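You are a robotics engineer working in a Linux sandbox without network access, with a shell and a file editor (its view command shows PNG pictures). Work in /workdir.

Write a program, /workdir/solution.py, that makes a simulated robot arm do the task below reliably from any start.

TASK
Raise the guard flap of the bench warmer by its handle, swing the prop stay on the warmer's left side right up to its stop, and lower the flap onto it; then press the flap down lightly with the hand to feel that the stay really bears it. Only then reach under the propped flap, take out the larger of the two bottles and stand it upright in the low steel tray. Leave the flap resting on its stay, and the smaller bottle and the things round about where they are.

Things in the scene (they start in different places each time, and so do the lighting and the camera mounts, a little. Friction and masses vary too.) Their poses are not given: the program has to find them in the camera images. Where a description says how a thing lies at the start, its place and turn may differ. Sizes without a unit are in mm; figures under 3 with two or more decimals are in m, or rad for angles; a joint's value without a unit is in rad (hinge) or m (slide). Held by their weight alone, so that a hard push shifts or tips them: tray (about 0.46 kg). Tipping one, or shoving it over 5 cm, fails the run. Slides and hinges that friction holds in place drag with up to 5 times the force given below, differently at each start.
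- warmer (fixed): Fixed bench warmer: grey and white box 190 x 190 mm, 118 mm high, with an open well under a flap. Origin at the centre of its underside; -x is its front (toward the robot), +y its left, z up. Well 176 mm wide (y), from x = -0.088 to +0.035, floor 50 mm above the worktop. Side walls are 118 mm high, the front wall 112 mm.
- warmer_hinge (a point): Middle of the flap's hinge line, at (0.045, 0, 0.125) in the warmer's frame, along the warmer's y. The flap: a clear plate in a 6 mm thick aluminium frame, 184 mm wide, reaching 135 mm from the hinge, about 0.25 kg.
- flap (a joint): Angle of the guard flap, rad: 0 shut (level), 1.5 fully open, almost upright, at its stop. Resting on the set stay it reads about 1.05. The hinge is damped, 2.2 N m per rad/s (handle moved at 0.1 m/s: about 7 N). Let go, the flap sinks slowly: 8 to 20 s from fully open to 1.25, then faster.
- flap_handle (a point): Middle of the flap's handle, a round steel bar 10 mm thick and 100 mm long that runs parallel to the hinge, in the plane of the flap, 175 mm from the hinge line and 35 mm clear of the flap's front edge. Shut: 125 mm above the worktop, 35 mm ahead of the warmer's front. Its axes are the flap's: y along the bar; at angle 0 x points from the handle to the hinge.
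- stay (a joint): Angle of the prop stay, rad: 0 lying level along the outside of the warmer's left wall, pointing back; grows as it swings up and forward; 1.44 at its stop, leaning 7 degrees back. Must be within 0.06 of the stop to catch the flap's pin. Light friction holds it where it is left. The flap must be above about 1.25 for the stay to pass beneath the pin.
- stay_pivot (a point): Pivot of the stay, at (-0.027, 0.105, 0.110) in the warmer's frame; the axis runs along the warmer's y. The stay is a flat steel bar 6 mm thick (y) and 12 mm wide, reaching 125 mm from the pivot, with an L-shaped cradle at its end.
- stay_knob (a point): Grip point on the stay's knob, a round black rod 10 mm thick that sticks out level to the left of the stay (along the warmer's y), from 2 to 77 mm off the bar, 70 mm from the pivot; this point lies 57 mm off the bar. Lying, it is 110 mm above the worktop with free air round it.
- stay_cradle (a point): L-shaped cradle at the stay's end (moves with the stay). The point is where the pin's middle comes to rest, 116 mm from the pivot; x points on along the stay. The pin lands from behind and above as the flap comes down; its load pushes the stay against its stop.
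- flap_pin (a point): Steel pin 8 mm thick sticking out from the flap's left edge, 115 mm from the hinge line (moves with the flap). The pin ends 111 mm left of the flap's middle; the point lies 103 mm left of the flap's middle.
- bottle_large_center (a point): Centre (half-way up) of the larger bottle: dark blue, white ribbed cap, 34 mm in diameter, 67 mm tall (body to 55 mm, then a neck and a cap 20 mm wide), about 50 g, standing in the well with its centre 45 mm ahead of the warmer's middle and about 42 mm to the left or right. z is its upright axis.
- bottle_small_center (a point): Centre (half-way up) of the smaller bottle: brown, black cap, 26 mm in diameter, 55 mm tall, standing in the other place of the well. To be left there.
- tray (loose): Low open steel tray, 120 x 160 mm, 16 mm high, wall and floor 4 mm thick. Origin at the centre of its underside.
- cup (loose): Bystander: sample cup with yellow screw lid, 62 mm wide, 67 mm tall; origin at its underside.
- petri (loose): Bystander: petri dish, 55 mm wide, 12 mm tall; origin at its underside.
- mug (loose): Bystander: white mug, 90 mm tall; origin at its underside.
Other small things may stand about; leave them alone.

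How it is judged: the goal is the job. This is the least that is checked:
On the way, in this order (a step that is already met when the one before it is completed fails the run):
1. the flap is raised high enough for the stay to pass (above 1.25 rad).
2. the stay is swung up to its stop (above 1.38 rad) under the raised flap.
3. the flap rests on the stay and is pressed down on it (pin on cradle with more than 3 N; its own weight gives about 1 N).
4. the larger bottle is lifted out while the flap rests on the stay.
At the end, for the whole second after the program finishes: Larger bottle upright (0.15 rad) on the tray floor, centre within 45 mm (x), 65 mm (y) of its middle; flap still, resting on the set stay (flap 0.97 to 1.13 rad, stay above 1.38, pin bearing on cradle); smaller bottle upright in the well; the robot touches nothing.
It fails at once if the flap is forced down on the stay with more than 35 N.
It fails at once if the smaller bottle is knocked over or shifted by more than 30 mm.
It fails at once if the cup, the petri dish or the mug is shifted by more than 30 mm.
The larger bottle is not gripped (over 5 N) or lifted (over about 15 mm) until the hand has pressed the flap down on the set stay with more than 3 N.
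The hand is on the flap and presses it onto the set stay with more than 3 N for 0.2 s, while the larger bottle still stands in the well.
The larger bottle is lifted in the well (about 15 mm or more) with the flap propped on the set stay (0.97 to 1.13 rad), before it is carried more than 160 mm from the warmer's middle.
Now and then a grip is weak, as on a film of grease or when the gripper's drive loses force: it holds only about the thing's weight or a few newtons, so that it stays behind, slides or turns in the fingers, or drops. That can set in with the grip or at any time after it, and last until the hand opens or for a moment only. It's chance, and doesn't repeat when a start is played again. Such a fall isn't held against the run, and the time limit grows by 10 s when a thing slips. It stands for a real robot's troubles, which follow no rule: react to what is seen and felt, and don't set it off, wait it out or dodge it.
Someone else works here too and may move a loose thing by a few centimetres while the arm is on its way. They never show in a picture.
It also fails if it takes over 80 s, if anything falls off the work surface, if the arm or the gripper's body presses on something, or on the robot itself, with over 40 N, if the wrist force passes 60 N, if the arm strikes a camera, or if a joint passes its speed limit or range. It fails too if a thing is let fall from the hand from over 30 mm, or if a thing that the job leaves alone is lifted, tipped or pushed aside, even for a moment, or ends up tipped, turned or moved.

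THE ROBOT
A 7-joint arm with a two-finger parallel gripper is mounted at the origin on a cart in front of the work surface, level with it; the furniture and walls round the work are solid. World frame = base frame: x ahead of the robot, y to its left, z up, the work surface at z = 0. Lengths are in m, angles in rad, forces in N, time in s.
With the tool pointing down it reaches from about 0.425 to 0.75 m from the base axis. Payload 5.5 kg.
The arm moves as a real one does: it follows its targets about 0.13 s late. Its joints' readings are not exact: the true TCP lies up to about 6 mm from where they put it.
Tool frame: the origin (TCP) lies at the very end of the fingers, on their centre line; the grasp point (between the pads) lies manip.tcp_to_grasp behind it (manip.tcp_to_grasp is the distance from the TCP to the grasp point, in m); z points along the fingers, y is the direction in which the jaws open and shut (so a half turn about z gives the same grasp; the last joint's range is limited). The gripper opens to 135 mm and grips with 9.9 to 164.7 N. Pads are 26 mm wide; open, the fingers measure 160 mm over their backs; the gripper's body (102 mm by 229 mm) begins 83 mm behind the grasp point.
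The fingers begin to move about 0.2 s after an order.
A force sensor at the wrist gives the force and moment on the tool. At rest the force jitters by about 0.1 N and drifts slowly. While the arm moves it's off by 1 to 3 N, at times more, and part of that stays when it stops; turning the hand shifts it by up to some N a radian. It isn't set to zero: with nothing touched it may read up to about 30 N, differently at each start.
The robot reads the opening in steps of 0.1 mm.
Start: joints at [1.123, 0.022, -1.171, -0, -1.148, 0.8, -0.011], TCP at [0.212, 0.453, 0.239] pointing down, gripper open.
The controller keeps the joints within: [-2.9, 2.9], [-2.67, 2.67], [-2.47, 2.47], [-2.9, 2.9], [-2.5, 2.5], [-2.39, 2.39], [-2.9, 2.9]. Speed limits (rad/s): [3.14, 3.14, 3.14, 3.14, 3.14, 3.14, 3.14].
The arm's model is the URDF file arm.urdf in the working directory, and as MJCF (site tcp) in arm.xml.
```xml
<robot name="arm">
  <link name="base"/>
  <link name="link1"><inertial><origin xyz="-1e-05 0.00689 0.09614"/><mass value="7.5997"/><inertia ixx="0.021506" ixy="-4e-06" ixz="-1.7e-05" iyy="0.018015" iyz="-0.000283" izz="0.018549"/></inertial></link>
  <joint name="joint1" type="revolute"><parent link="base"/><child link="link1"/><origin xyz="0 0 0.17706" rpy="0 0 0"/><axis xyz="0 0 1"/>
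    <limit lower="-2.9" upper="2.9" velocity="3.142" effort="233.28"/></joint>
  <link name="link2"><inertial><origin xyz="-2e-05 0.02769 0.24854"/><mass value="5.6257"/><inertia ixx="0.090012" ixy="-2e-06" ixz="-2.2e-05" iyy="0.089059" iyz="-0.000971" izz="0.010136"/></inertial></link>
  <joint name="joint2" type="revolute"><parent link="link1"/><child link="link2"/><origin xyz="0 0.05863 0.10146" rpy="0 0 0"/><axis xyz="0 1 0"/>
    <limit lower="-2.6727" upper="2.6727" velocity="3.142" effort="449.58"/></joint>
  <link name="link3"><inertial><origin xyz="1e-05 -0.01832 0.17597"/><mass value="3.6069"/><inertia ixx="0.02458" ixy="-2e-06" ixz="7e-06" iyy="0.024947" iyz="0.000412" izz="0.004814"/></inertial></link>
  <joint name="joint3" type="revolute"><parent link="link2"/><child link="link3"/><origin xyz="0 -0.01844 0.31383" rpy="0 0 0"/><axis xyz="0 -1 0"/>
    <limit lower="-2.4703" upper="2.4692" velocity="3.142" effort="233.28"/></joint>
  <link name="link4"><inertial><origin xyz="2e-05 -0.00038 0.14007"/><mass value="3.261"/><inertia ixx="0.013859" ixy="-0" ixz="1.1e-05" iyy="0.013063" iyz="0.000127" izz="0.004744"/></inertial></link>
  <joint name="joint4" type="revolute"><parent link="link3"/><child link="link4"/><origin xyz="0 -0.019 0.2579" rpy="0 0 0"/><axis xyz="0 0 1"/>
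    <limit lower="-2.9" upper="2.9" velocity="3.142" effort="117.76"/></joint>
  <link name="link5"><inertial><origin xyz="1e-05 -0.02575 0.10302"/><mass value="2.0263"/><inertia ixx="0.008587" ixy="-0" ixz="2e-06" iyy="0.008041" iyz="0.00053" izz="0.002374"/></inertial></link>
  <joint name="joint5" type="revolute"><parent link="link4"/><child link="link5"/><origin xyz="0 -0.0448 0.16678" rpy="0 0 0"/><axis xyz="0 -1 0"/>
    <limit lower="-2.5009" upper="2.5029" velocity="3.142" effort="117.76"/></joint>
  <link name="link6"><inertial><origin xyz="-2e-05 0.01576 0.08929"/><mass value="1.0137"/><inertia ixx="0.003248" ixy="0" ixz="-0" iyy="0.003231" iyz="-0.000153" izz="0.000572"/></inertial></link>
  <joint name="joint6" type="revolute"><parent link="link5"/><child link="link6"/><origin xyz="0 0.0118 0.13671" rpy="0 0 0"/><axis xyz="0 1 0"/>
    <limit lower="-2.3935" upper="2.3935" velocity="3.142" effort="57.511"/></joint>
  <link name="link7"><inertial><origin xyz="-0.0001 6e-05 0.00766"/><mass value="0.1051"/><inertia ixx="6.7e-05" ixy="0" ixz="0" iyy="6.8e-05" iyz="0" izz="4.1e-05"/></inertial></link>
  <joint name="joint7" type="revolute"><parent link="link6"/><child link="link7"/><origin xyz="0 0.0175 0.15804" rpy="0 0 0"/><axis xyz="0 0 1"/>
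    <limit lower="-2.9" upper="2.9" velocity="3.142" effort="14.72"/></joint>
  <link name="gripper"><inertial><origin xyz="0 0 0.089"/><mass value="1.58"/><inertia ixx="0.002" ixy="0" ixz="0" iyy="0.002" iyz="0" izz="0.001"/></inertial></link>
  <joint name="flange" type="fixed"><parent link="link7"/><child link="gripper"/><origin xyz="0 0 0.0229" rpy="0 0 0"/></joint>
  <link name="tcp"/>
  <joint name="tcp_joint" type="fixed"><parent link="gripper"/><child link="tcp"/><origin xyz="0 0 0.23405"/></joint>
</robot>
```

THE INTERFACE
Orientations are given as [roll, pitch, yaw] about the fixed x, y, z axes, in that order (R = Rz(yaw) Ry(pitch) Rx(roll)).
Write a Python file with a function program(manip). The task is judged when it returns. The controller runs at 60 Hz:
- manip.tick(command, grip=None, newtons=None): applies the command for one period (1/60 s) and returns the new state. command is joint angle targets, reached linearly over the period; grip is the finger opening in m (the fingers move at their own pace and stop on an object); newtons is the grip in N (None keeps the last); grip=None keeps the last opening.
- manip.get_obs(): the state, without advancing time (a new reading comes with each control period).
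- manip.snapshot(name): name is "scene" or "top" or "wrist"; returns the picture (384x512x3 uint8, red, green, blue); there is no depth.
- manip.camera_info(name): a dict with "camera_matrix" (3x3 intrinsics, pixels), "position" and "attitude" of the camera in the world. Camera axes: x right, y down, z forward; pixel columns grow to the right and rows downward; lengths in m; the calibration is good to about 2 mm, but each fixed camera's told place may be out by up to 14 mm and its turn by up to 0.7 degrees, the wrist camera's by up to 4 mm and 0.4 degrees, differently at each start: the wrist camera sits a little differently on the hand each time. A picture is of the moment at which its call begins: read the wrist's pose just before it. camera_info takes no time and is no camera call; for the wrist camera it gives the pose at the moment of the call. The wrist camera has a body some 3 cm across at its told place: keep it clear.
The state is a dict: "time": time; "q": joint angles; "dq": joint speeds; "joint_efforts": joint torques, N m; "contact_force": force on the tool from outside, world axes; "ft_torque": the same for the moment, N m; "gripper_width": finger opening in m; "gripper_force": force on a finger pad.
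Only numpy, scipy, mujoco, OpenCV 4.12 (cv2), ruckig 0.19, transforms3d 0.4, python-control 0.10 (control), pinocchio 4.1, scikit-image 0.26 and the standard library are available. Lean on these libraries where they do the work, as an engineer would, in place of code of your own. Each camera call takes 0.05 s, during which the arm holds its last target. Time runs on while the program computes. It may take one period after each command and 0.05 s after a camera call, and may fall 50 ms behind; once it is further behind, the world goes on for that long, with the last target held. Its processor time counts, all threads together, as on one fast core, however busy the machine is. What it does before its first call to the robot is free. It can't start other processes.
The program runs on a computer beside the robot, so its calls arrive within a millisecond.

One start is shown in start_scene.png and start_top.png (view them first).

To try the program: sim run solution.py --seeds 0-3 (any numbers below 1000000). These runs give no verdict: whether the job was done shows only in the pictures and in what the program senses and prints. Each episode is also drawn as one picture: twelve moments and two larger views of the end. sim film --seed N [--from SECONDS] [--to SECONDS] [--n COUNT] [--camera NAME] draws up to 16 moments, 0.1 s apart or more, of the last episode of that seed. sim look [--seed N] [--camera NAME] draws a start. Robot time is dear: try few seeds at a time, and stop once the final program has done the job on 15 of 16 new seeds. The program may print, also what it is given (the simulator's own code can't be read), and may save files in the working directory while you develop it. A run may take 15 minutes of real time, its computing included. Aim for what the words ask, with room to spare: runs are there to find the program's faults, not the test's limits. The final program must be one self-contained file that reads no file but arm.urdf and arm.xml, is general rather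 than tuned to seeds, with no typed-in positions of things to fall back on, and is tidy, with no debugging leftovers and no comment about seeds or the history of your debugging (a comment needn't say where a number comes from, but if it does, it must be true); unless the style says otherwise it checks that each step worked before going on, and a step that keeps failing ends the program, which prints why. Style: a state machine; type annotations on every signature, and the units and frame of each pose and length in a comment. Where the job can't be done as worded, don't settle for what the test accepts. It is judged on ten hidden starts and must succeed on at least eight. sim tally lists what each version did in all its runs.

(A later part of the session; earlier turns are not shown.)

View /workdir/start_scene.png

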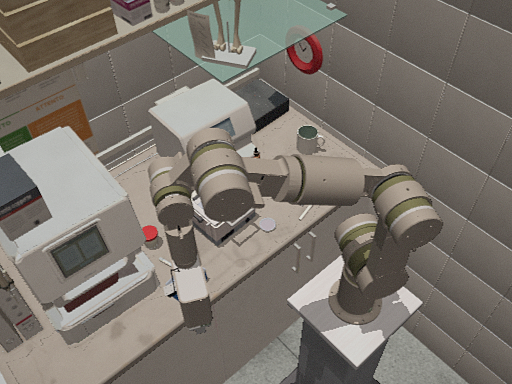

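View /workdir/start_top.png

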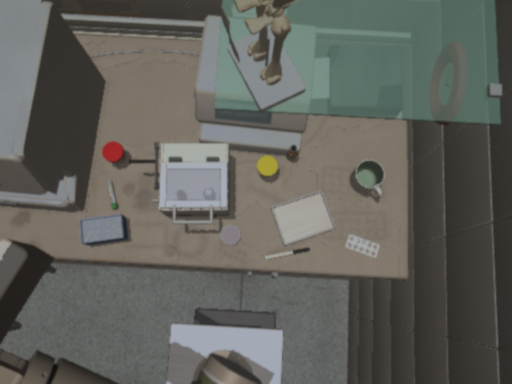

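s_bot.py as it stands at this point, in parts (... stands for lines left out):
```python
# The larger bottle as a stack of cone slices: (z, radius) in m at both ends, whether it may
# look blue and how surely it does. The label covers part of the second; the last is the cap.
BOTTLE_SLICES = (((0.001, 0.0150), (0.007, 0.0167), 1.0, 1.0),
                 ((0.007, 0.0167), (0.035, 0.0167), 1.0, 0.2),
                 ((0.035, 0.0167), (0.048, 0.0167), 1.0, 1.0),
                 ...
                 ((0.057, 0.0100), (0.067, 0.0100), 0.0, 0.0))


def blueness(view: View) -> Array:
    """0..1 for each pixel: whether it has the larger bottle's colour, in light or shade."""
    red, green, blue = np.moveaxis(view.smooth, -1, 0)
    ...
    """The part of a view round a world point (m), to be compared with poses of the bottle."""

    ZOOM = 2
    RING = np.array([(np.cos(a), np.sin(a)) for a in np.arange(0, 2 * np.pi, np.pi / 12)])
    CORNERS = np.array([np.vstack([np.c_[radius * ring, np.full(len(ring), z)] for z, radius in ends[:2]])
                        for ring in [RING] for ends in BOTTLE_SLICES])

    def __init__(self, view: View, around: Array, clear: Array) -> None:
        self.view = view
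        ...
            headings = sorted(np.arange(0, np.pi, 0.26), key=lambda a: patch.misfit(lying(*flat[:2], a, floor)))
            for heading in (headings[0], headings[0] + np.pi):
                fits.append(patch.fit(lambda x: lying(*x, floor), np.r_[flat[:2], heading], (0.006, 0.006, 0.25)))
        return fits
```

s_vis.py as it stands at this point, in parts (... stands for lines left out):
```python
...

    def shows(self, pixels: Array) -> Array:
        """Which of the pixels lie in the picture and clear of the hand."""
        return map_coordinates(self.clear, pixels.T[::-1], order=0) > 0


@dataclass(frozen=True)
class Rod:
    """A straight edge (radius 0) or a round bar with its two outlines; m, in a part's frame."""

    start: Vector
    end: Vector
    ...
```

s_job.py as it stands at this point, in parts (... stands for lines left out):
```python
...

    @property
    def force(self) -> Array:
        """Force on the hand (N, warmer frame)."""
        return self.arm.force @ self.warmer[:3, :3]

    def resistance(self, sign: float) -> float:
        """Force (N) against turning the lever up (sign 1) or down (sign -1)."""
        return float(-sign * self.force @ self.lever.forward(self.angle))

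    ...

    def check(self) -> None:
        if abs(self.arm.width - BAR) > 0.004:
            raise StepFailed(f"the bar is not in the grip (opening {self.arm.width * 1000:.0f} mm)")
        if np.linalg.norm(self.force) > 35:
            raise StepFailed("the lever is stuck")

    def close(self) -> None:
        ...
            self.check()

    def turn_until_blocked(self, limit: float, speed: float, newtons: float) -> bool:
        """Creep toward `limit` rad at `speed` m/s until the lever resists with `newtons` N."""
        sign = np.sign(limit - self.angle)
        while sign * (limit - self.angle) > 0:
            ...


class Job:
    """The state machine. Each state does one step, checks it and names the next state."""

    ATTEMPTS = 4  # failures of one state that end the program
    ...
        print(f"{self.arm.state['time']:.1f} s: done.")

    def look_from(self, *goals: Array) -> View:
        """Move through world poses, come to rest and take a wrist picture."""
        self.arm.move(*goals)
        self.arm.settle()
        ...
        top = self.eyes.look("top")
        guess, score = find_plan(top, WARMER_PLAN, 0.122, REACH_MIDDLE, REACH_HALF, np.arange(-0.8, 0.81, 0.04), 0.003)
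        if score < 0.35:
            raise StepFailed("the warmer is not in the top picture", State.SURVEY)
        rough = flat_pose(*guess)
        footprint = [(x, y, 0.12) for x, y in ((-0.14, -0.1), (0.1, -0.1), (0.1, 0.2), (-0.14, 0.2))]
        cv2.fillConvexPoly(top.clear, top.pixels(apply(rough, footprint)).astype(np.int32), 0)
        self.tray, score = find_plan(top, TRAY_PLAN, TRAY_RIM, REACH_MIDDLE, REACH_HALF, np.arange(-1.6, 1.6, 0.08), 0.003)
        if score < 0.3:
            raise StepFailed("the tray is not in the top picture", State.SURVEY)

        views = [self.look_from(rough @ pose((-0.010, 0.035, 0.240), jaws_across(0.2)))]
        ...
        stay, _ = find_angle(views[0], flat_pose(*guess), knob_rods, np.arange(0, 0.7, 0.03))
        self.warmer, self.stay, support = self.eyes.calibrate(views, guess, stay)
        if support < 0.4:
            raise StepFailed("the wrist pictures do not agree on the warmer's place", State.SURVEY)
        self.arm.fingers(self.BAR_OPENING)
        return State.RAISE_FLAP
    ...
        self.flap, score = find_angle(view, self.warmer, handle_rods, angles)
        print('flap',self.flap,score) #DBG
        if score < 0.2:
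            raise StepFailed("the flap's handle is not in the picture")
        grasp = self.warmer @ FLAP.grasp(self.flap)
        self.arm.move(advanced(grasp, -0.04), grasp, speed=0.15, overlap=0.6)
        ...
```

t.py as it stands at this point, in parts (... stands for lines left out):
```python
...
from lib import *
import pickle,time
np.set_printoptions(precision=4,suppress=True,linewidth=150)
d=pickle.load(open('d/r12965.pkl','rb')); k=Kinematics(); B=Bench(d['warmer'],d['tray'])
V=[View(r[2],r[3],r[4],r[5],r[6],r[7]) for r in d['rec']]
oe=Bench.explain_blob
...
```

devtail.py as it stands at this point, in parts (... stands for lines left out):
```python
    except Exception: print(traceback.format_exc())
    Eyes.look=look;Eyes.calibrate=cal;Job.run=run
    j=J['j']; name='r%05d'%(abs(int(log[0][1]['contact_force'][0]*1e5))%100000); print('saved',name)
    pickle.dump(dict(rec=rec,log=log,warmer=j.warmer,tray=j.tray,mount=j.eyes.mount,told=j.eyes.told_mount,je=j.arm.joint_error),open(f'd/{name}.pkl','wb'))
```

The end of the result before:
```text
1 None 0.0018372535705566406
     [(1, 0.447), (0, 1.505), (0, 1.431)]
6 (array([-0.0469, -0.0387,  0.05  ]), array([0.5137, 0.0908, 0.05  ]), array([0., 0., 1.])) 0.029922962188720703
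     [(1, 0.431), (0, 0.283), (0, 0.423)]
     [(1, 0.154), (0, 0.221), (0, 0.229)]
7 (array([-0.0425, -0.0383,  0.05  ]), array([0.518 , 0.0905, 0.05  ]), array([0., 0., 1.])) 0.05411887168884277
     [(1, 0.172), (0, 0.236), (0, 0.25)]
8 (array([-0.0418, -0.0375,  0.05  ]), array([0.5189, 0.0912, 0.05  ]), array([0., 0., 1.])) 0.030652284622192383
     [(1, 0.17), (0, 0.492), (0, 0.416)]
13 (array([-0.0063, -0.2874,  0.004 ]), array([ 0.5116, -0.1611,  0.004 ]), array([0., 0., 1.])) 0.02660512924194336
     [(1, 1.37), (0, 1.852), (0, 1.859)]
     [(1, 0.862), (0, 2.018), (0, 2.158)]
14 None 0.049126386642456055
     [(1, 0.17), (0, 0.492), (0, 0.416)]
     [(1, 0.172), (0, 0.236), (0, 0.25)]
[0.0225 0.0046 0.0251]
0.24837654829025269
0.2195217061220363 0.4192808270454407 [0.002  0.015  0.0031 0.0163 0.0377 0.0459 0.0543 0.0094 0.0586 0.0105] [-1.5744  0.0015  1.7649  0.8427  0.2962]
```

```bash
cd /workdir; cat >> t.py <<'E'
PP=[]
for i in (6,7,8):
    v=V[i]; clear=v.clear.copy(); rim=[(x,y,WELL_RIM+.002) for x,y in ((WELL_FRONT+.002,-.1),(WELL_FRONT+.002,.1),(-.15,.1),(-.15,-.1))]
    cv2.fillConvexPoly(clear,v.pixels(apply(B.warmer,rim)).astype(np.int32),0); PP.append(BottlePatch(v,middle_of(b8),clear))
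def c2(x): 
    return c(x[:15])+sum(P.misfit(shifted(b8,(x[15]*.001,x[16]*.001,0))) for P in PP)
r=minimize(c2,np.r_[r.x,0,0],method='Powell'); c2(r.x); print(r.fun,p0+r.x[:10]*.001,r.x[10:])
for i in (6,7,8,13): b=B.find_bottle(V[i]); print(i,B.in_warmer_frame(b[:3,3]))
outs=[]
for P,b in [(P,shifted(b8,(r.x[15]*.001,r.x[16]*.001,0))) for P in PP]+[(P13,shifted(b13,(r.x[10]*.001,r.x[11]*.001,0))),(P10,shifted(b10,r.x[12:15]*.001))]:
    im=np.dstack([P.blue*255,P.blue*P.clear*255,P.clear*60]).astype(np.uint8)
    for px in (P.view.pixels(apply(b,P.CORNERS))-P.corner)*2: cv2.polylines(im,[cv2.convexHull(px.round().astype(np.int32))],True,(0,0,255))
    outs.append(cv2.resize(im,(400,400)))
cv2.imwrite('m.png',np.hstack(outs))
E
python t.py | tail -9
```

View /workdir/m.png

```text
     [(1, 0.296), (0, 0.798), (0, 0.802)]
6 [-0.0454 -0.0379  0.05  ]
     [(1, 0.432), (0, 0.217), (0, 0.178)]
     [(1, 0.061)]
7 [-0.0434 -0.0384  0.05  ]
     [(1, 0.065)]
8 [-0.0442 -0.0378  0.05  ]
     [(1, 0.113), (0, 0.348), (0, 0.413)]
13 [-0.0091 -0.2878  0.004 ]
```

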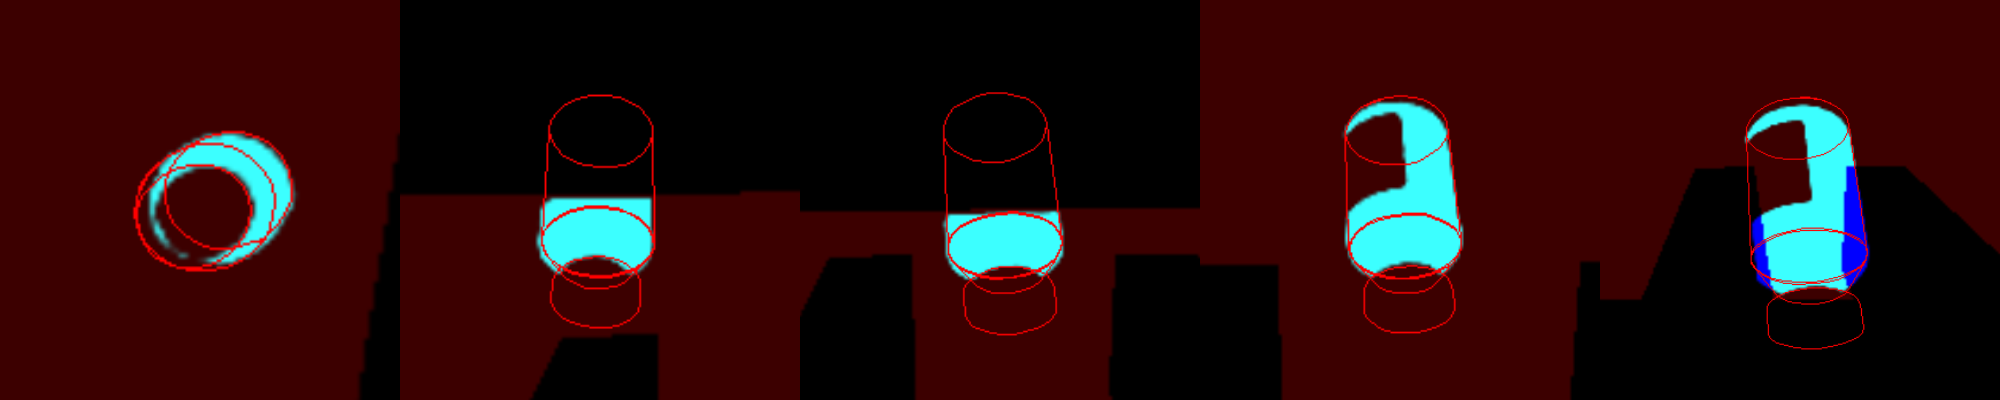

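```bash
cd /workdir; python - <<'E'
s=open('s_bot.py').read()
a=s.index('BOTTLE_SLICES = ');b=s.index('def blueness')
s=s[:a]+'''BOTTLE_SLICES = (((0.002, 0.0145), (0.006, 0.0165), 1.0, 1.0),
                 ((0.006, 0.0165), (0.035, 0.0165), 1.0, 0.2),
                 ((0.035, 0.0165), (0.046, 0.0165), 1.0, 1.0),
                 ((0.046, 0.0165), (0.0545, 0.0105), 1.0, 1.0),
                 ((0.058, 0.0100), (0.067, 0.0100), 0.0, 0.0))


'''+s[b:]
s=s.replace('''    RING = np.array([(np.cos(a), np.sin(a)) for a in np.arange(0, 2 * np.pi, np.pi / 12)])
    CORNERS = np.array([np.vstack([np.c_[radius * ring, np.full(len(ring), z)] for z, radius in ends[:2]])
                        for ring in [RING] for ends in BOTTLE_SLICES])
''','''    CORNERS = np.array([[(radius * np.cos(turn), radius * np.sin(turn), z)
                         for z, radius in piece[:2] for turn in np.arange(0, 2 * np.pi, np.pi / 12)]
                        for piece in BOTTLE_SLICES])  # m, bottle frame
''')
s=s.replace('''        return fits

''','''        return [(bottle, misfit) for bottle, misfit in fits if view.frames(apply(bottle, patch.CORNERS))]

''')
s+='''class Clearance:
    """Distances from the hand, opened for the bottle, to the propped warmer and the tray."""

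    def __init__(self, bench: Bench, small_y: float) -> None:
        """`small_y` (m, warmer frame) is where the smaller bottle stands across the well."""
        def box(frame: Array, low: Vector, high: Vector) -> str:
            centre = apply(frame, np.add(low, high) / 2)
            numbers = (centre, np.abs(np.subtract(high, low)) / 2, frame[:3, :2].T.ravel())
            return '<geom type="box" pos="{}" size="{}" xyaxes="{}"/>'.format(
                *(" ".join(map(str, values)) for values in numbers))

        tool, warmer, tray = np.eye(4), bench.warmer, flat_pose(*bench.tray)
        flap = warmer @ pose(FLAP.pivot, rotation((0, FLAP_PROPPED, 0)))
        hand = [box(tool, (-0.051, -0.115, -0.234), (0.051, 0.115, -0.0945)),  # body
                box(tool, (-0.020, -0.075, -0.0945), (0.020, 0.075, -0.080)),  # finger slides
                box(tool, (0.050, -0.040, -0.212), (0.104, -0.006, -0.178))]  # camera
        things = [box(warmer, (-0.095, -0.095, 0), (0.095, 0.095, WELL_FLOOR)),
                  box(warmer, (-0.095, -0.095, 0), (WELL_FRONT, 0.095, WELL_RIM)),
                  box(warmer, (WELL_BACK, -0.095, 0), (0.095, 0.095, 0.118)),
                  box(warmer, (-0.035, 0.100, 0.100), (0.000, 0.110, 0.240)),  # stay
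                  box(warmer, (-0.025, 0.110, 0.172), (-0.011, 0.186, 0.186)),  # knob
                  box(warmer, (-0.058, small_y - 0.014, 0), (-0.032, small_y + 0.014, 0.105)),
                  box(flap, (-0.135, -0.092, -0.004), (0, 0.111, 0.004)),
                  box(flap, (-0.180, -0.055, -0.005), (0, 0.055, 0.005)),  # handle
                  box(tray, (*-TRAY_HALF, 0), (*TRAY_HALF, TRAY_FLOOR))]
        for side in (-1, 1):
            x, y = side * TRAY_HALF
            hand.append(box(tool, (-0.013, side * BOTTLE_RADIUS, -0.08), (0.013, side * (BOTTLE_OPENING / 2 + 0.012), 0)))
            things += [box(warmer, (-0.095, side * WELL_SIDE, 0), (0.095, side * 0.095, 0.118)),
                       box(tray, (x, -y, 0), (x - side * 0.004, y, TRAY_RIM)),
                       box(tray, (-x, y, 0), (x, y - side * 0.004, TRAY_RIM))]
        self.model = mujoco.MjModel.from_xml_string(
            f'<mujoco><worldbody><geom type="plane" size="2 2 1"/>{"".join(things)}'
            f'<body mocap="true">{"".join(hand)}</body></worldbody></mujoco>')
        self.data = mujoco.MjData(self.model)
        self.pairs = [(thing, len(things) + 1 + part) for thing in range(len(things) + 1) for part in range(len(hand))]

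    def along(self, route: Sequence[Array], enough: float) -> float:
        """Least gap (m, at most `enough`) on straight legs through world poses of one attitude."""
        mujoco.mju_mat2Quat(self.data.mocap_quat[0], route[0][:3, :3].ravel())
        gap = enough
        for start, end in pairwise(route):
            for self.data.mocap_pos[0] in np.linspace(start[:3, 3], end[:3, 3], 6):
                mujoco.mj_kinematics(self.model, self.data)
                gap = min(gap, *(mujoco.mj_geomDistance(self.model, self.data, *pair, enough, None)
                                 for pair in self.pairs))
                if gap < 0:
                    return gap
        return gap


'''
open('s_bot.py','w').write(s)

s=open('s_vis.py').read()
s=s.replace('''order=0) > 0
''','''order=0) > 0

    def frames(self, points: Array) -> bool:
        """Whether all the world points (m) lie within the picture's borders."""
        pixels = self.pixels(points)
        return bool(np.all((pixels >= 0) & (pixels < self.grey.shape[::-1])))
''')
open('s_vis.py','w').write(s)

s=open('s_head.py').read()
s=s.replace("from typing import Any","from itertools import pairwise, product\nfrom typing import Any")
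s=s.replace("(0.57, 0.0), (0.19, 0.36)","(0.54, 0.0), (0.16, 0.36)")
s=s.replace("BOTTLE_RADIUS, BOTTLE_BODY, BOTTLE_HEIGHT, CAP_RADIUS = 0.017, 0.055, 0.067, 0.010  # m",
"BOTTLE_RADIUS, BOTTLE_BODY = 0.017, 0.055  # m\nBOTTLE_OPENING = 0.051  # m, leaves about the same play to the bottle and to the well's wall")
s=s.replace("jaws_along(0.58), 25.0","jaws_along(0.58), 16.0")
s=s.replace("BAR_DEPTH = 0.015","BAR_DEPTH = 0.016")
a=s.index('    def grasp(self');b=s.index('BAR = 0.010')
s=s[:a]+'''    def grasp(self, angle: float, depth: float = BAR_DEPTH) -> Array:
        """Tool pose (warmer frame) with the bar between the pads, `depth` m from their tips."""
        return advanced(pose(self.point(angle, self.radius, self.grip_y), self.attitude), depth)


'''+s[b:]
blk=s[s.index('BAR = 0.010'):s.index('FLAP = Lever')]
s=s.replace(blk,'').replace('''@dataclass(frozen=True)
class Lever''','''# ------------------------------------------------------------------ the things

'''+blk+'''

@dataclass(frozen=True)
class Lever''')
s=s.replace('''def ease(''','''def towards(start: Array, goal: Array, fraction: float) -> Array:
    """The pose `fraction` of the way from one pose to another."""
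    turn = cv2.Rodrigues(goal[:3, :3] @ start[:3, :3].T)[0].ravel()
    return pose(start[:3, 3] + fraction * (goal - start)[:3, 3], rotation(fraction * turn) @ start[:3, :3])


def bearing(vector: Vector) -> float:
    """Direction (rad) of a vector seen from above."""
    return float(np.arctan2(vector[1], vector[0]))


def wrapped(angle: float) -> float:
    """The same angle within -pi..pi."""
    return (angle + np.pi) % (2 * np.pi) - np.pi


def ease(''')
s=s.replace('''    @property
    def width(''','''    @property
    def tool(self) -> Array:
        """World pose of the tool as measured."""
        return self.kinematics.tool(self.state["q"] + self.joint_error)

    @property
    def width(''')
s=s.replace("goal = self.kinematics.tool(self.state[\"q\"] + self.joint_error)\n        offset = goal[:3, 3] - start[:3, 3] +","offset = (self.tool - start)[:3, 3] +")
s=s.replace('''        legs, end, span = [], 0.0, 0.0
''','''        q = self.command + self.joint_error
        legs, end, span = [], 0.0, 0.0
''')
s=s.replace('''            duration = 0.35 + max(np.linalg.norm(offset) / speed, np.linalg.norm(turn) / 1.1)
''','''            path = [q]
            for fraction in np.linspace(0, 1, 9)[1:]:
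                path.append(self.kinematics.solve(towards(last, goal, fraction), path[-1]))
            if np.any(np.abs(path) > self.JOINT_RANGE):
                raise StepFailed("the move would leave a joint's range")
            q, sweep = path[-1], 8 * np.abs(np.diff(path, axis=0)).max()
            duration = 0.35 + max(np.linalg.norm(offset) / speed, sweep / self.JOINT_PACE)
''')
s=s.replace('''    BUMP =''','''    JOINT_PACE = 1.1  # rad/s, mean speed of the busiest joint on a long move
    BUMP =''')
s=s.replace('''            if np.any(np.abs(q) > self.JOINT_RANGE):
                raise StepFailed("the pose is beyond a joint's range")
            step = q - self.command
''','''            step = np.clip(q, -self.JOINT_RANGE, self.JOINT_RANGE) - self.command
''')
s=s.replace('''    """A step did not work; `resume` is the state that tries again, None if there is none."""

    def __init__(self, reason: str, resume: State | None = None) -> None:
        super().__init__(reason)
        self.resume = resume
''','''    """A step did not work; the message says why."""
''')
open('s_head.py','w').write(s)
E
cat > s_job.py <<'E'
# ------------------------------------------------------------------ levers

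class Hold:
    """The hand on a lever's bar. It keeps to the bar's arc, but gives way to large forces off it."""

    STEER = 2.5  # 1/s, how fast an error off the arc is taken out
    YIELD = 0.0008  # m/s per N
    SLACK = 6.0  # N, force off the arc that is borne without giving way
    ROLL = 0.004  # m, how far the turning bar is allowed to roll toward the finger tips

    def __init__(self, arm: Arm, warmer: Array, lever: Lever, angle: float) -> None:
        self.arm, self.warmer, self.lever = arm, warmer, lever
        self.start = self.aim = angle  # rad, where the hand took hold and where it is sent
        self.angle = angle  # rad, where the bar was last felt
        self.offset = np.zeros(2)  # m, correction outward from the pivot and along the bar
        self.drag = 0.0  # N, mean resistance on the last turn

    @property
    def force(self) -> Array:
        """Force on the hand (N, warmer frame)."""
        return self.arm.force @ self.warmer[:3, :3]

    def resistance(self, sign: float) -> float:
        """Force (N) against turning the lever up (sign 1) or down (sign -1)."""
        return float(-sign * self.force @ self.lever.forward(self.angle))

    def tick(self) -> None:
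        lever = self.lever
        depth = BAR_DEPTH - min(abs(self.aim - self.start) * BAR / 2, self.ROLL)
        spot = apply(np.linalg.inv(self.warmer) @ self.arm.tool, (0, 0, -depth)) - lever.pivot
        error = np.array([np.hypot(spot[0], spot[2]) - lever.radius, spot[1] - lever.grip_y])
        axes = np.array([lever.outward(self.aim), (0, 1, 0)])
        force = axes @ self.force
        excess = force - np.clip(force, -self.SLACK, self.SLACK)
        self.offset = np.clip(self.offset + TICK * (self.YIELD * excess - self.STEER * error), -0.01, 0.01)
        self.arm.tick(self.warmer @ shifted(lever.grasp(self.aim, depth), self.offset @ axes))
        # The bar is where its arc crosses the plane midway between the jaws.
        self.angle = float(np.arctan2(spot[2], lever.heading * spot[0]))
        jaws = lever.attitude[:, 1]
        slope = jaws @ lever.forward(self.angle)
        if abs(slope) > 0.4:
            self.angle += error[0] * (jaws @ lever.outward(self.angle)) / (slope * lever.radius)

    def check(self) -> None:
        if abs(self.arm.width - BAR) > 0.004:
            raise StepFailed(f"the bar is not in the grip (opening {self.arm.width * 1000:.0f} mm)")
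        if np.linalg.norm(self.force) > 35:
            raise StepFailed("the lever is stuck")

    def close(self) -> None:
        self.arm.tare()
        self.arm.fingers(0.0, self.lever.newtons)
        for _ in range(60):
            self.tick()
            if self.arm.width < BAR + 0.001:
                break
        for _ in range(4):
            self.tick()
        self.check()

    def turn_to(self, goal: float, speed: float, newtons: float) -> None:
        """Turn to `goal` rad at a mean bar speed of `speed` m/s, against at most `newtons` N."""
        start, sign, drags = self.aim, np.sign(goal - self.aim), []
        count = round((0.3 + abs(goal - start) * self.lever.radius / speed) / TICK)
        for fraction in np.minimum(np.arange(count + 10) / count, 1):
            self.aim = start + (goal - start) * (1 - np.cos(np.pi * fraction)) / 2
            self.tick()
            self.check()
            drags.append(self.resistance(sign))
            if drags[-1] > newtons:
                self.aim = self.angle
                raise StepFailed(f"the lever is blocked at {self.angle:.2f} rad")
        self.drag = float(np.median(drags))

    def turn_until_blocked(self, limit: float, speed: float, newtons: float) -> None:
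        """Creep toward `limit` rad at `speed` m/s until the lever resists with `newtons` N."""
        sign, felt = np.sign(limit - self.aim), 0
        while felt < 3:
            if sign * (limit - self.aim) < 0:
                raise StepFailed(f"nothing stops the lever up to {self.angle:.2f} rad")
            self.aim += sign * speed * TICK / self.lever.radius
            self.tick()
            self.check()
            felt = felt + 1 if self.resistance(sign) > newtons else 0

    def press_down(self, newtons: float, seconds: float) -> None:
        """Press the lever down with `newtons` N and check that it bears them without sinking."""
        before, forces = self.angle, []
        for _ in range(round(seconds / TICK)):
            forces.append(self.resistance(-1))
            self.aim += np.clip(forces[-1] - newtons, -4, 4) * 0.5 * self.YIELD * TICK / self.lever.radius
            self.tick()
            self.check()
        if np.median(forces) < 0.75 * newtons or before - self.angle > 0.015:
            raise StepFailed("the flap gives way when pressed")

    def release(self) -> None:
        self.arm.fingers(0.04)
        for _ in range(40):
            self.arm.tick()
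            if self.arm.width > 0.022:
                break


# ------------------------------------------------------------------ the job

class State(Enum):
    SURVEY = auto()
    RAISE_FLAP = auto()
    SET_STAY = auto()
    LOWER_AND_PRESS = auto()
    FIND_BOTTLE = auto()
    PICK_BOTTLE = auto()
    PLACE_BOTTLE = auto()
    CHECK_RESULT = auto()
    DONE = auto()


@dataclass
class Pick:
    """How the bottle is taken: world poses of the tool."""

    approach: list[Array]  # ends where the hand goes straight onto the bottle
    grasp: Array
    lift: list[Array]  # ends clear of the warmer


class Job:
    """The state machine. Each state does one step, checks it and names the next state."""

    ATTEMPTS = 4  # failures of one state that end the program
    STANDOFF = 0.065  # m, back along the fingers from a grasp
    BOTTLE_TILT = 0.63  # rad, the hand's lean that clears both the flap and the front wall
    BOTTLE_NEWTONS = 25.0  # N
    STEEPEST = 0.97  # rad, most that the hand can lean while it stands the bottle down

    bench: Bench  # set by the survey
    bottle: Array  # world pose of the larger bottle as last seen
    held: Array  # pose of the bottle in the tool frame while it is held

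    def __init__(self, manip: Any, kinematics: Kinematics) -> None:
        self.arm = Arm(manip, kinematics)
        self.eyes = Eyes(self.arm)
        self.flap = self.stay = 0.0  # rad, as last known
        self.flap_time = 0.0  # s, when the flap was let go
        self.stay_set = False
        self.small_y: float | None = None  # m, warmer frame, known once the well has been seen

    def run(self) -> None:
        # Each state's step, and the state that follows if that step fails.
        table = {State.SURVEY: (self.survey, State.SURVEY),
                 State.RAISE_FLAP: (self.raise_flap, State.RAISE_FLAP),
                 State.SET_STAY: (self.set_stay, State.RAISE_FLAP),
                 State.LOWER_AND_PRESS: (self.lower_and_press, State.LOWER_AND_PRESS),
                 State.FIND_BOTTLE: (self.find_bottle, State.FIND_BOTTLE),
                 State.PICK_BOTTLE: (self.pick_bottle, State.FIND_BOTTLE),
                 State.PLACE_BOTTLE: (self.place_bottle, State.FIND_BOTTLE),
                 State.CHECK_RESULT: (self.check_result, State.FIND_BOTTLE)}
        state, failures = State.SURVEY, Counter()
        while state is not State.DONE:
            step, fallback = table[state]
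            try:
                state = step()
            except StepFailed as failure:
                failures[state] += 1
                print(f"{self.now:.1f} s: {state.name} failed: {failure}.")
                if failures[state] >= self.ATTEMPTS:
                    print(f"Giving up: {state.name} keeps failing.")
                    return
                state = fallback
        print(f"{self.now:.1f} s: the flap is propped and the bottle stands in the tray.")

    @property
    def now(self) -> float:
        return float(self.arm.state["time"])

    @property
    def warmer(self) -> Array:
        """World pose of the warmer."""
        return self.bench.warmer

    def look_from(self, *goals: Array, speed: float = 0.3) -> View:
        """Move through world poses, come to rest and take a wrist picture."""
        if goals:
            self.arm.move(*goals, speed=speed)
        self.arm.settle()
        return self.eyes.look()

    def survey(self) -> State:
        """Find the warmer and the tray from above, then measure the warmer from close by."""
        top = self.eyes.look("top")
        guess, score = find_plan(top, WARMER_PLAN, 0.122, REACH_MIDDLE, REACH_HALF,
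                                 np.arange(-0.8, 0.81, 0.04), 0.003)
        if score < 0.35:
            raise StepFailed("the warmer is not in the top picture")
        rough = flat_pose(*guess)
        footprint = [(x, y, 0.12) for x, y in ((-0.14, -0.1), (0.1, -0.1), (0.1, 0.2), (-0.14, 0.2))]
        cv2.fillConvexPoly(top.clear, top.pixels(apply(rough, footprint)).astype(np.int32), 0)
        tray, score = find_plan(top, TRAY_PLAN, TRAY_RIM, REACH_MIDDLE, REACH_HALF,
                                np.arange(-1.6, 1.6, 0.08), 0.003)
        if score < 0.3:
            raise StepFailed("the tray is not in the top picture")

        views = [self.look_from(rough @ pose((-0.010, 0.035, 0.240), jaws_across(0.2)))]
        self.arm.fingers(0.1)
        views.append(self.look_from(rough @ pose((-0.030, 0.110, 0.230), jaws_along(0.4))))
        views.append(self.look_from(rough @ pose((-0.130, 0.040, 0.200), FLAP.attitude)))
        guess, _ = find_plan(views[0], WARMER_PLAN, 0.124, guess, (0.04, 0.04),
                             guess[2] + np.arange(-0.1, 0.11, 0.02))
        stay, _ = find_angle(views[1], flat_pose(*guess), knob_rods, np.arange(0, 0.7, 0.03))
        warmer, self.stay, support = self.eyes.calibrate(views, guess, stay)
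        if support < 0.45:
            raise StepFailed("the wrist pictures do not agree on the warmer's place")
        self.bench = Bench(warmer, tray)
        return State.RAISE_FLAP

    def route_to(self, lever: Lever, angle: float) -> list[Array]:
        """World poses that lead round the flap to where the hand goes straight onto a bar."""
        def beside_handle(y: float, attitude: Array) -> Array:
            x, _, z = advanced(FLAP.grasp(self.flap), -self.STANDOFF)[:3, 3]
            return self.warmer @ pose((x, y, z), attitude)

        route = [advanced(self.arm.target, -0.045)] if self.flap_time else []
        at_stay = self.bench.in_warmer_frame(self.arm.target[:3, 3])[1] > STAY.pivot[1]
        if at_stay != (lever is STAY):
            route.append(beside_handle(STAY.pivot[1] + STAY.grip_y, STAY.attitude))
        return route + [self.warmer @ advanced(lever.grasp(angle), -self.STANDOFF)]

    def take_handle(self) -> Hold:
        """Put the open fingers round the flap's handle, wherever it has sunk to."""
        lowest = FLAP_PROPPED if self.stay_set else 0.0
        angle = self.flap
        if self.flap_time:
            angle = max(sunk(self.flap, SINK_RATE, self.now + 1.5 - self.flap_time), lowest)
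        self.arm.fingers(0.05 if angle > 0.3 else 0.032)
        view = self.look_from(*self.route_to(FLAP, angle))
        angles = np.arange(max(angle - 0.4, 0), min(self.flap + 0.1, FLAP.stop), 0.008)
        seen, score = find_angle(view, self.warmer, handle_rods, angles)
        print('flap',self.flap,angle,seen,score) #DBG
        if score < 0.2:
            raise StepFailed("the flap's handle is not in the picture")
        angle = seen
        if self.flap_time and seen > lowest + 0.02:
            rate = (np.arcsinh(np.tan(min(self.flap, FLAP.stop))) - np.arcsinh(np.tan(seen))) / (self.now - self.flap_time)
            angle = max(sunk(seen, np.clip(rate, 0.5 * SINK_RATE, 1.6 * SINK_RATE), 1.2), lowest)
        grasp = self.warmer @ FLAP.grasp(angle)
        self.arm.fingers(0.05 if angle > 0.2 else 0.032)
        self.arm.move(advanced(grasp, -0.045), grasp, speed=0.15, overlap=0.8)
        self.arm.settle()
        return Hold(self.arm, self.warmer, FLAP, angle)

    def let_go_of_handle(self, hold: Hold) -> None:
        hold.release()
        self.flap, self.flap_time = float(np.clip(hold.angle, 0, FLAP.stop)), self.now

    def raise_flap(self) -> State:
        """Lift the flap by its handle until its stop is felt."""
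        hold = self.take_handle()
        try:
            hold.close()
            hold.turn_to(max(hold.aim, FLAP.stop - 0.03), 0.07, 28.0)
            hold.turn_until_blocked(FLAP.stop + 0.09, 0.012, 5.0)
            print('raised',hold.aim,hold.angle,hold.offset) #DBG
        finally:
            self.let_go_of_handle(hold)
        if self.flap < FLAP.stop - 0.07:
            raise StepFailed(f"the flap stopped at {self.flap:.2f} rad")
        return State.SET_STAY

    def set_stay(self) -> State:
        """Swing the stay up by its knob until its stop is felt."""
        self.arm.fingers(0.032)
        view = self.look_from(*self.route_to(STAY, self.stay))
        seen, score = find_angle(view, self.warmer, knob_rods, np.arange(0, STAY.stop + 0.01, 0.02))
        print('stay',self.stay,seen,score) #DBG
        if score < 0.3:
            raise StepFailed("the stay's knob is not in the picture")
        if abs(seen - self.stay) > 0.12:
            self.stay = seen
            self.arm.move(self.warmer @ advanced(STAY.grasp(seen), -self.STANDOFF))
        self.arm.move(self.warmer @ STAY.grasp(self.stay), speed=0.15)
        self.arm.settle()
        hold = Hold(self.arm, self.warmer, STAY, self.stay)
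        try:
            hold.close()
            hold.turn_to(max(hold.aim, STAY.stop - 0.05), 0.075, 22.0)
            hold.turn_until_blocked(STAY.stop + 0.3, 0.012, max(hold.drag, 4.0) + 5.0)
            print('stay set',hold.aim,hold.angle,hold.offset,hold.drag) #DBG
        finally:
            hold.release()
            self.stay = float(np.clip(hold.angle, 0, STAY.stop))
        if self.stay < STAY.stop - 0.09:
            raise StepFailed(f"the stay stopped at {self.stay:.2f} rad")
        self.stay_set = True
        return State.LOWER_AND_PRESS

    def lower_and_press(self) -> State:
        """Lower the flap by its handle onto the stay, and press to feel that the stay bears it."""
        if not self.stay_set:
            return State.RAISE_FLAP
        hold = self.take_handle()
        try:
            hold.close()
            if hold.aim > FLAP_PROPPED + 0.05:
                hold.turn_to(FLAP_PROPPED + 0.045, 0.04, 11.0)
            hold.turn_until_blocked(FLAP_PROPPED - 0.08, 0.004, 4.5)
            hold.press_down(5.5, 0.8)
            print('pressed',hold.aim,hold.angle,hold.offset,hold.resistance(-1)) #DBG
            if abs(hold.angle - FLAP_PROPPED) > 0.05:
                raise StepFailed(f"the flap rests at {hold.angle:.2f} rad, not in the stay's cradle")
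        except StepFailed:
            # With a sound grip on the handle, the fault is the stay's.
            self.stay_set = abs(self.arm.width - BAR) > 0.004
            raise
        finally:
            self.let_go_of_handle(hold)
        self.arm.move(advanced(self.arm.target, -0.05))
        return State.FIND_BOTTLE

    def well_view(self) -> Array:
        """World pose of the tool that looks into the well from the front."""
        return self.warmer @ pose((-0.115, 0, 0.195), jaws_across(self.BOTTLE_TILT))

    def bench_view(self) -> Array:
        """World pose of the tool that overlooks the bench from the warmer to the tray."""
        return self.warmer @ pose((-0.140, -0.170, 0.240), jaws_across(0.25))

    def find_bottle(self) -> State:
        """Look for the larger bottle: first in the well and, once it has been handled, round about."""
        self.arm.fingers(BOTTLE_OPENING)
        if self.small_y is None:
            clear = self.warmer @ pose((-0.140, 0, 0.280), jaws_across(self.BOTTLE_TILT))
            routes = [[clear, self.well_view()]]
        elif self.bench.in_well(middle_of(self.bottle)):
            routes = [[self.well_view()], [self.bench_view()]]
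        else:
            routes = [[self.bench_view()], [self.well_view()]]
        for route in routes:
            view = self.look_from(*route)
            bottle = self.bench.find_bottle(view)
            if bottle is not None and not self.bench.in_well(middle_of(bottle)):
                self.find_tray(view)
            if bottle is not None:
                self.bottle = bottle
                if self.small_y is None:
                    self.small_y = -0.042 * np.sign(self.bench.in_warmer_frame(middle_of(bottle))[1])
                return State.PICK_BOTTLE
        raise StepFailed("the larger bottle is not to be seen")

    def find_tray(self, view: View) -> bool:
        """Update the tray's place, which may have changed by some cm, if the view shows it."""
        tray = self.bench.tray
        tray, score = find_plan(view, TRAY_PLAN, TRAY_RIM, tray, (0.08, 0.08), tray[2] + np.arange(-0.5, 0.51, 0.05))
        print('tray',self.bench.tray,tray,score) #DBG
        if score > 0.3:
            self.bench.tray = tray
        return score > 0.3

    def grasps(self) -> list[Array]:
        """World poses of the tool that hold the bottle, the best first."""
        middle = middle_of(self.bottle)
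        ahead = bearing(middle)
        if self.bottle[2, 2] > 0.5:
            if self.bench.in_well(middle):
                ahead = bearing(self.warmer[:, 0])
            options = product(ahead + np.array([0, 0.2, -0.2, 0.5, -0.5, 1.0, -1.0]),
                              self.BOTTLE_TILT + np.array([0, 0.08, -0.08, -0.16, 0.16, -0.35]), [0.0115])
            spot = apply(self.bottle, (0, 0, 0.043))
        else:
            # Leaning toward the base lets the hand stand the bottle up in one go.
            base = bearing(-self.bottle[:, 2])
            options = product([base, base + np.pi], [0.72, 0.62, 0.0, 0.25, 0.45], [0.005, 0.002, -0.002])
            spot = apply(self.bottle, (0, 0, 0.036))
        return [advanced(pose(spot, rotation((0, 0, yaw)) @ jaws_across(tilt)), depth)
                for yaw, tilt, depth in options
                if abs(wrapped(yaw - ahead)) < (1.05 if tilt > 0.3 else 1.65)]

    def plan_pick(self) -> Pick:
        """The first grasp that the hand can reach, and leave with the bottle, with room to spare."""
        clearance = Clearance(self.bench, self.small_y)
        x, y, _ = self.bench.in_warmer_frame(middle_of(self.bottle))
        in_well = self.bench.in_well(middle_of(self.bottle))
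        rise = (WELL_RIM + 0.015 if y > -0.14 else 0.07) - underside(self.bottle)
        plans = []
        for grasp in self.grasps():
            if np.hypot(*advanced(grasp, -WRIST_LENGTH)[:2, 3]) < WRIST_NEAREST:
                continue
            approach = [advanced(grasp, -self.STANDOFF)]
            lift = [shifted(grasp, (0, 0, rise))]
            if in_well:
                front = WELL_FRONT + 0.03 + 0.025 * (self.bottle[2, 2] < 0.5)
                lift = [shifted(lift[0], self.warmer[:3, 0] * min(ahead - x, 0)) for ahead in (front, -0.13)]
            else:
                approach.insert(0, shifted(approach[0], (0, 0, max(0.17 - approach[0][2, 3], 0.01))))
            gap = clearance.along([*approach, grasp, *lift], 0.006)
            plans.append((gap, Pick(approach, grasp, lift)))
            if gap > 0.004:
                break
        gap, pick = max(plans, key=lambda plan: plan[0], default=(-1.0, None))
        print('plan',len(plans),gap,self.bench.in_warmer_frame(middle_of(self.bottle)),self.bottle[:3,2]) #DBG
        if gap < 0.001:
            raise StepFailed("there is no room for the hand round the bottle")
        return pick

    def aim_at_bottle(self) -> Pick:
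        """Bring the hand before the bottle and look again, until it is where it was last seen."""
        pick = self.plan_pick()
        route = pick.approach
        for _ in range(4):
            bottle = self.bench.find_bottle(self.look_from(*route))
            if bottle is None:
                break
            moved = np.abs(apply(bottle, np.eye(3) * (0, 0, 0.05)) - apply(self.bottle, np.eye(3) * (0, 0, 0.05))).max()
            self.bottle, before, pick = bottle, pick, None
            pick = self.plan_pick()
            if moved < 0.006:
                return pick
            route = pick.approach if np.abs(pick.grasp - before.grasp)[:3, :3].max() > 0.3 else pick.approach[-1:]
        raise StepFailed("the bottle is not where it was seen")

    def grip_is_sound(self) -> bool:
        """Whether the fingers are on the bottle's body and press as ordered."""
        return (abs(self.arm.width - 2 * BOTTLE_RADIUS) < 0.004
                and self.arm.state["gripper_force"] > 0.5 * self.BOTTLE_NEWTONS)

    def watch_grip(self) -> None:
        if not self.grip_is_sound():
            raise StepFailed(f"the grip on the bottle gave way (opening {self.arm.width * 1000:.0f} mm)")

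    def measure_slip(self, view: View) -> float:
        """Update where the bottle sits in the hand. Returns how far (m) it moved; inf if it is gone."""
        if self.arm.width < 0.012:
            return np.inf
        tool, before = self.arm.tool, self.held
        patch = BottlePatch(view, middle_of(tool @ before), view.clear)

        def slipped(x: Array) -> Array:
            return tool @ pose((x[0], 0, x[1]), rotation((0, x[2], 0))) @ before

        bottle, misfit = patch.fit(slipped, np.zeros(3), (0.006, 0.006, 0.15))
        print('slip',patch.misfit(tool @ before),misfit,(np.linalg.inv(tool)@bottle-before)[:3,3],(np.linalg.inv(tool)@bottle)[:3,2]-before[:3,2]) #DBG
        if misfit > 0.6:
            return np.inf
        if patch.misfit(tool @ before) - misfit < 0.12:
            return 0.0
        self.held = np.linalg.inv(tool) @ bottle
        return float(np.linalg.norm((self.held - before)[:3, 3]))

    def set_down(self, goal: Array) -> None:
        """Lower the held bottle, near the tool's world pose `goal`, until the floor is felt."""
        self.arm.move(shifted(goal, (0, 0, 0.008)), speed=0.12)
        self.arm.settle()
        self.arm.tare()
        for height in np.arange(0.008, -0.012, -0.008 * TICK):
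            self.arm.tick(shifted(goal, (0, 0, height)))
            if self.arm.force[2] > 2.0:
                return
        print('no floor') #DBG

    def let_go_of_bottle(self, opening: float) -> None:
        """Open the fingers to `opening` m and draw them back."""
        self.arm.fingers(opening)
        self.arm.wait(0.45)
        self.arm.move(advanced(self.arm.target, -0.08), speed=0.2)

    def pick_bottle(self) -> State:
        """Grip the bottle, see that it follows a short lift, and lift it clear."""
        pick = self.aim_at_bottle()
        try:
            self.arm.move(pick.grasp, speed=0.08)
            self.arm.settle()
            self.held = np.linalg.inv(self.arm.tool) @ self.bottle
            self.held[1, 3] = 0  # the jaws centre it
            self.arm.fingers(0.0, self.BOTTLE_NEWTONS)
            self.arm.wait(0.5)
            self.watch_grip()
            for goal in (shifted(pick.grasp, (0, 0, 0.014)), pick.lift[0]):
                self.arm.move(goal, speed=0.12, watch=self.watch_grip)
                if self.measure_slip(self.look_from()) > 0.005:
                    raise StepFailed("the bottle slipped in the fingers")
        except StepFailed:
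            if self.arm.tool[2, 3] > pick.grasp[2, 3] + 0.004 and self.measure_slip(self.look_from()) < np.inf:
                sag = underside(self.bottle) - underside(pick.grasp @ self.held)
                self.set_down(shifted(pick.grasp, (0, 0, max(sag, 0))))
            self.let_go_of_bottle(BOTTLE_OPENING)
            raise
        self.exit = pick.lift[1:]
        return State.PLACE_BOTTLE

    def tray_pose(self) -> Array:
        """World pose of the tool that puts the held bottle in the tray's middle.

        The bottle stands if the hand's lean allows. If not it lies, base away from the
        robot, so that it can be taken again with a better grip.
        """
        x, y, _ = self.bench.tray
        axis = self.held[:3, 2]
        lean = float(np.arctan2(-axis[0], -axis[2]))
        ahead = bearing((x, y))
        if -0.3 < lean < self.STEEPEST:
            options = [(ahead + turn, lean) for turn in np.arange(0, 1.0, 0.1)]
        elif lean > 0:
            options = [(ahead, lean - np.pi / 2)]
        else:
            side = np.sign(wrapped(bearing(self.arm.target[:, 1]) - np.pi / 2 - ahead))
            options = [(ahead + 2.4 * side, lean + np.pi / 2)]
        for yaw, tilt in options:
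            goal = pose(attitude=rotation((0, 0, yaw)) @ jaws_across(tilt))
            bottle = goal @ self.held
            goal[:3, 3] = (x, y, TRAY_FLOOR) - np.r_[middle_of(bottle)[:2], underside(bottle)]
            if np.hypot(*advanced(goal, -WRIST_LENGTH)[:2, 3]) > WRIST_NEAREST:
                break
        return goal

    def place_bottle(self) -> State:
        """Carry the bottle round the warmer, find the tray again and set the bottle down in it."""
        route = list(self.exit)
        last = (route or [self.arm.target])[-1]
        x, y, _ = self.bench.in_warmer_frame(middle_of(last @ self.held))
        if y > -0.14:
            corner = shifted(last, self.warmer[:3, :2] @ (0, -0.14 - y))
            corner[:3, :3] = towards(last, self.tray_pose(), 0.6)[:3, :3]
            route.append(corner)
        try:
            view = self.look_from(*route, shifted(self.tray_pose(), (0, 0, 0.045)), speed=0.25)
            if self.measure_slip(view) == np.inf:
                raise StepFailed("the bottle was lost on the way")
            if not self.find_tray(view):
                print("The tray is hard to see from here; keeping to its place in the top picture.")
            goal = self.tray_pose()
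            if np.linalg.norm((goal - self.arm.target)[:2, 3]) > 0.012:
                self.arm.move(shifted(goal, (0, 0, 0.035)))
            self.set_down(goal)
        finally:
            self.bottle = self.arm.tool @ self.held
            self.let_go_of_bottle(0.07)
        return State.CHECK_RESULT if self.bottle[2, 2] > 0.5 else State.FIND_BOTTLE

    def check_result(self) -> State:
        """See that the bottle stands well inside the tray."""
        view = self.look_from()
        self.find_tray(view)
        bottle = self.bench.find_bottle(view)
        if bottle is None or bottle[2, 2] < 0.5:
            raise StepFailed("the bottle is not standing")
        print('final',apply(np.linalg.inv(flat_pose(*self.bench.tray)),bottle[:3,3])) #DBG
        if not self.bench.in_tray(bottle[:3, 3], BOTTLE_RADIUS + 0.004):
            raise StepFailed("the bottle is not on the tray's floor")
        return State.DONE


def program(manip: Any) -> None:
    cv2.setNumThreads(1)
    Job(manip, Kinematics()).run()
E
python - <<'E'
s=open('s_head.py').read()
s=s.replace('''
WELL_FLOOR =''','''SINK_RATE = 0.12  # rad/s, typical speed of the sinking flap divided by the cosine of its angle

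WELL_FLOOR =''',1)
s=s.replace('''

# ------------------------------------------------------------------ the arm
''','''

def sunk(angle: float, rate: float, seconds: float) -> float:
    """The flap's angle (rad) `seconds` s after it was let go at `angle`, at sink rate `rate`."""
    return float(np.arctan(np.sinh(np.arcsinh(np.tan(angle)) - rate * seconds)))


# ------------------------------------------------------------------ the arm

WRIST_LENGTH = 0.415  # m, from the finger tips back to joint 6
WRIST_NEAREST = 0.21  # m, closest that joint 6 may come to the base axis

''')
open('s_head.py','w').write(s)
E
sed -i 's/s_vis.py s_job.py/s_vis.py s_bot.py s_job.py/' mk.sh; sed -i "s/warmer=j.warmer,tray=j.tray/warmer=j.warmer,tray=j.bench.tray/" devtail.py; sh mk.sh
cat > t.py <<'E'
from solution import *
import pickle,time
np.set_printoptions(precision=3,suppress=True,linewidth=150)
d=pickle.load(open('d/r12965.pkl','rb'))
j=Job.__new__(Job); j.bench=Bench(d['warmer'],d['tray']); W=d['warmer']; j.small_y=.042
class A: target=pose((.45,-.1,.2),jaws_across(.3))
j.arm=A()
def tr(b):
    j.bottle=b; t=time.time()
    try:
        p=j.plan_pick(); j.held=np.linalg.inv(p.grasp)@b; A.target=p.lift[-1]; g=j.tray_pose()
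        print('     grasp z',p.grasp[:3,2],'place z',g[:3,2],g[:3,3],'axis',(g@j.held)[:3,2],round(time.time()-t,2))
    except StepFailed as e: print('    ',e,round(time.time()-t,2))
for x,y in ((-.045,-.042),(-.045,-.047),(-.06,-.04),(-.068,-.06),(-.02,-.04),(0,-.04),(-.14,0),(-.1,-.15),(0,-.29)): tr(standing(*apply(W,(x,y,0))[:2],.05 if abs(y)<.1 and x>-.09 else 0))
for h in np.arange(0,6.2,.785): tr(lying(.45,-.03,h,0))
for h in (0,1.57,3.14): tr(lying(*d['tray'][:2],h,.004)); tr(lying(*apply(W,(-.03,-.04,0))[:2],h-.17,.05))
tr(lying(d['tray'][0],d['tray'][1]+.059,3.14,.004))
E
python t.py
```

```text
plan 1 0.006 [-0.045 -0.042  0.077] [0. 0. 1.]
     grasp z [ 0.581 -0.1   -0.808] place z [ 0.561 -0.179 -0.808] [ 0.513 -0.164  0.038] axis [ 0. -0.  1.] 0.01
plan 42 0.003500000000000014 [-0.045 -0.047  0.077] [0. 0. 1.]
     grasp z [ 0.642 -0.11  -0.758] place z [ 0.621 -0.198 -0.758] [ 0.514 -0.164  0.038] axis [ 0. -0.  1.] 0.02
plan 42 0.0009396292679836013 [-0.06  -0.04   0.077] [0. 0. 1.]
     there is no room for the hand round the bottle 0.01
plan 42 -0.00024021848624276718 [-0.068 -0.06   0.077] [0. 0. 1.]
     there is no room for the hand round the bottle 0.01
plan 1 0.006 [-0.02  -0.04   0.077] [0. 0. 1.]
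     grasp z [ 0.581 -0.1   -0.808] place z [ 0.561 -0.179 -0.808] [ 0.513 -0.164  0.038] axis [ 0. -0.  1.] 0.0
plan 1 0.006 [ 0.    -0.04   0.077] [0. 0. 1.]
     grasp z [ 0.581 -0.1   -0.808] place z [ 0.561 -0.179 -0.808] [ 0.513 -0.164  0.038] axis [ 0. -0.  1.] 0.0
plan 1 0.006 [-0.14   0.     0.028] [0. 0. 1.]
     grasp z [ 0.558  0.189 -0.808] place z [ 0.561 -0.179 -0.808] [ 0.513 -0.164  0.038] axis [0. 0. 1.] 0.0
plan 1 0.006 [-0.1   -0.15   0.028] [0. 0. 1.]
     grasp z [ 0.523 -0.012 -0.853] place z [ 0.498 -0.159 -0.853] [ 0.513 -0.164  0.037] axis [-0.  0.  1.] 0.0
plan 1 0.006 [ 0.    -0.29   0.028] [0. 0. 1.]
     grasp z [ 0.561 -0.179 -0.808] place z [ 0.561 -0.179 -0.808] [ 0.513 -0.164  0.038] axis [0. 0. 1.] 0.0
plan 1 0.005377150629702371 [-0.089 -0.169  0.017] [1. 0. 0.]
     grasp z [ 0.581  0.    -0.814] place z [ 0.553 -0.177 -0.814] [ 0.518 -0.165  0.017] axis [ 0.953 -0.304 -0.   ] 0.0
plan 1 0.0046689706186663835 [-0.089 -0.169  0.017] [0.707 0.707 0.   ]
     grasp z [ 0.466  0.466 -0.752] place z [ 0.628 -0.201 -0.752] [ 0.518 -0.166  0.017] axis [ 0.953 -0.304 -0.   ] 0.0
plan 10 0.006 [-0.089 -0.169  0.017] [0.001 1.    0.   ]
     grasp z [ 0.     0.247 -0.969] place z [ 0.236 -0.075 -0.969] [ 0.516 -0.165  0.016] axis [ 0.953 -0.304  0.   ] 0.01
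plan 15 -0.0012460868712213093 [-0.089 -0.169  0.017] [-0.706  0.708  0.   ]
     there is no room for the hand round the bottle 0.01
plan 7 0.006 [-0.089 -0.169  0.017] [-1.     0.002  0.   ]
     grasp z [ 0.435 -0.001 -0.9  ] place z [-0.216  0.377 -0.9  ] [ 0.51  -0.167  0.016] axis [ 0.497 -0.868  0.   ] 0.01
plan 1 0.0046689706186663765 [-0.089 -0.169  0.017] [-0.709 -0.706  0.   ]
     grasp z [ 0.467  0.465 -0.752] place z [-0.328  0.572 -0.752] [ 0.51  -0.167  0.017] axis [ 0.497 -0.868 -0.   ] 0.0
plan 1 0.006 [-0.089 -0.169  0.017] [-0.002 -1.     0.   ]
     grasp z [ 0.  0. -1.] place z [-0.  0. -1.] [ 0.511 -0.169  0.016] axis [ 0.497 -0.868  0.   ] 0.0
plan 15 -0.00010990217425539271 [-0.089 -0.169  0.017] [ 0.705 -0.709  0.   ]
     there is no room for the hand round the bottle 0.01
plan 1 0.004668970618666386 [-0.011 -0.289  0.021] [1. 0. 0.]
     grasp z [ 0.659  0.    -0.752] place z [ 0.628 -0.201 -0.752] [ 0.518 -0.166  0.017] axis [ 0.953 -0.304  0.   ] 0.0
plan 6 0.004117330235581654 [-0.03  -0.04   0.067] [ 0.986 -0.169  0.   ]
     grasp z [ 0.573 -0.098 -0.814] place z [ 0.553 -0.177 -0.814] [ 0.514 -0.164  0.023] axis [ 0.953 -0.304 -0.   ] 0.01
plan 1 0.006 [-0.011 -0.289  0.021] [0.001 1.    0.   ]
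     grasp z [-0. -0. -1.] place z [-0. -0. -1.] [ 0.515 -0.158  0.016] axis [0.908 0.419 0.   ] 0.0
plan 6 -0.03955272480427275 [-0.03  -0.04   0.067] [0.17  0.985 0.   ]
     there is no room for the hand round the bottle 0.0
plan 2 0.006 [-0.011 -0.289  0.021] [-1.     0.002  0.   ]
     grasp z [ 0.659 -0.001 -0.752] place z [-0.328  0.572 -0.752] [ 0.511 -0.168  0.019] axis [ 0.497 -0.868 -0.   ] 0.0
plan 15 0.0010915256936514155 [-0.03  -0.04   0.067] [-0.985  0.171  0.   ]
     grasp z [ 0.573 -0.099 -0.814] place z [-0.289  0.504 -0.814] [ 0.511 -0.168  0.019] axis [ 0.497 -0.868  0.   ] 0.01
plan 9 0.006 [-0.021 -0.231  0.021] [-1.     0.002  0.   ]
     grasp z [ 0. -0. -1.] place z [-0.  0. -1.] [ 0.511 -0.169  0.023] axis [ 0.497 -0.868  0.   ] 0.01
```

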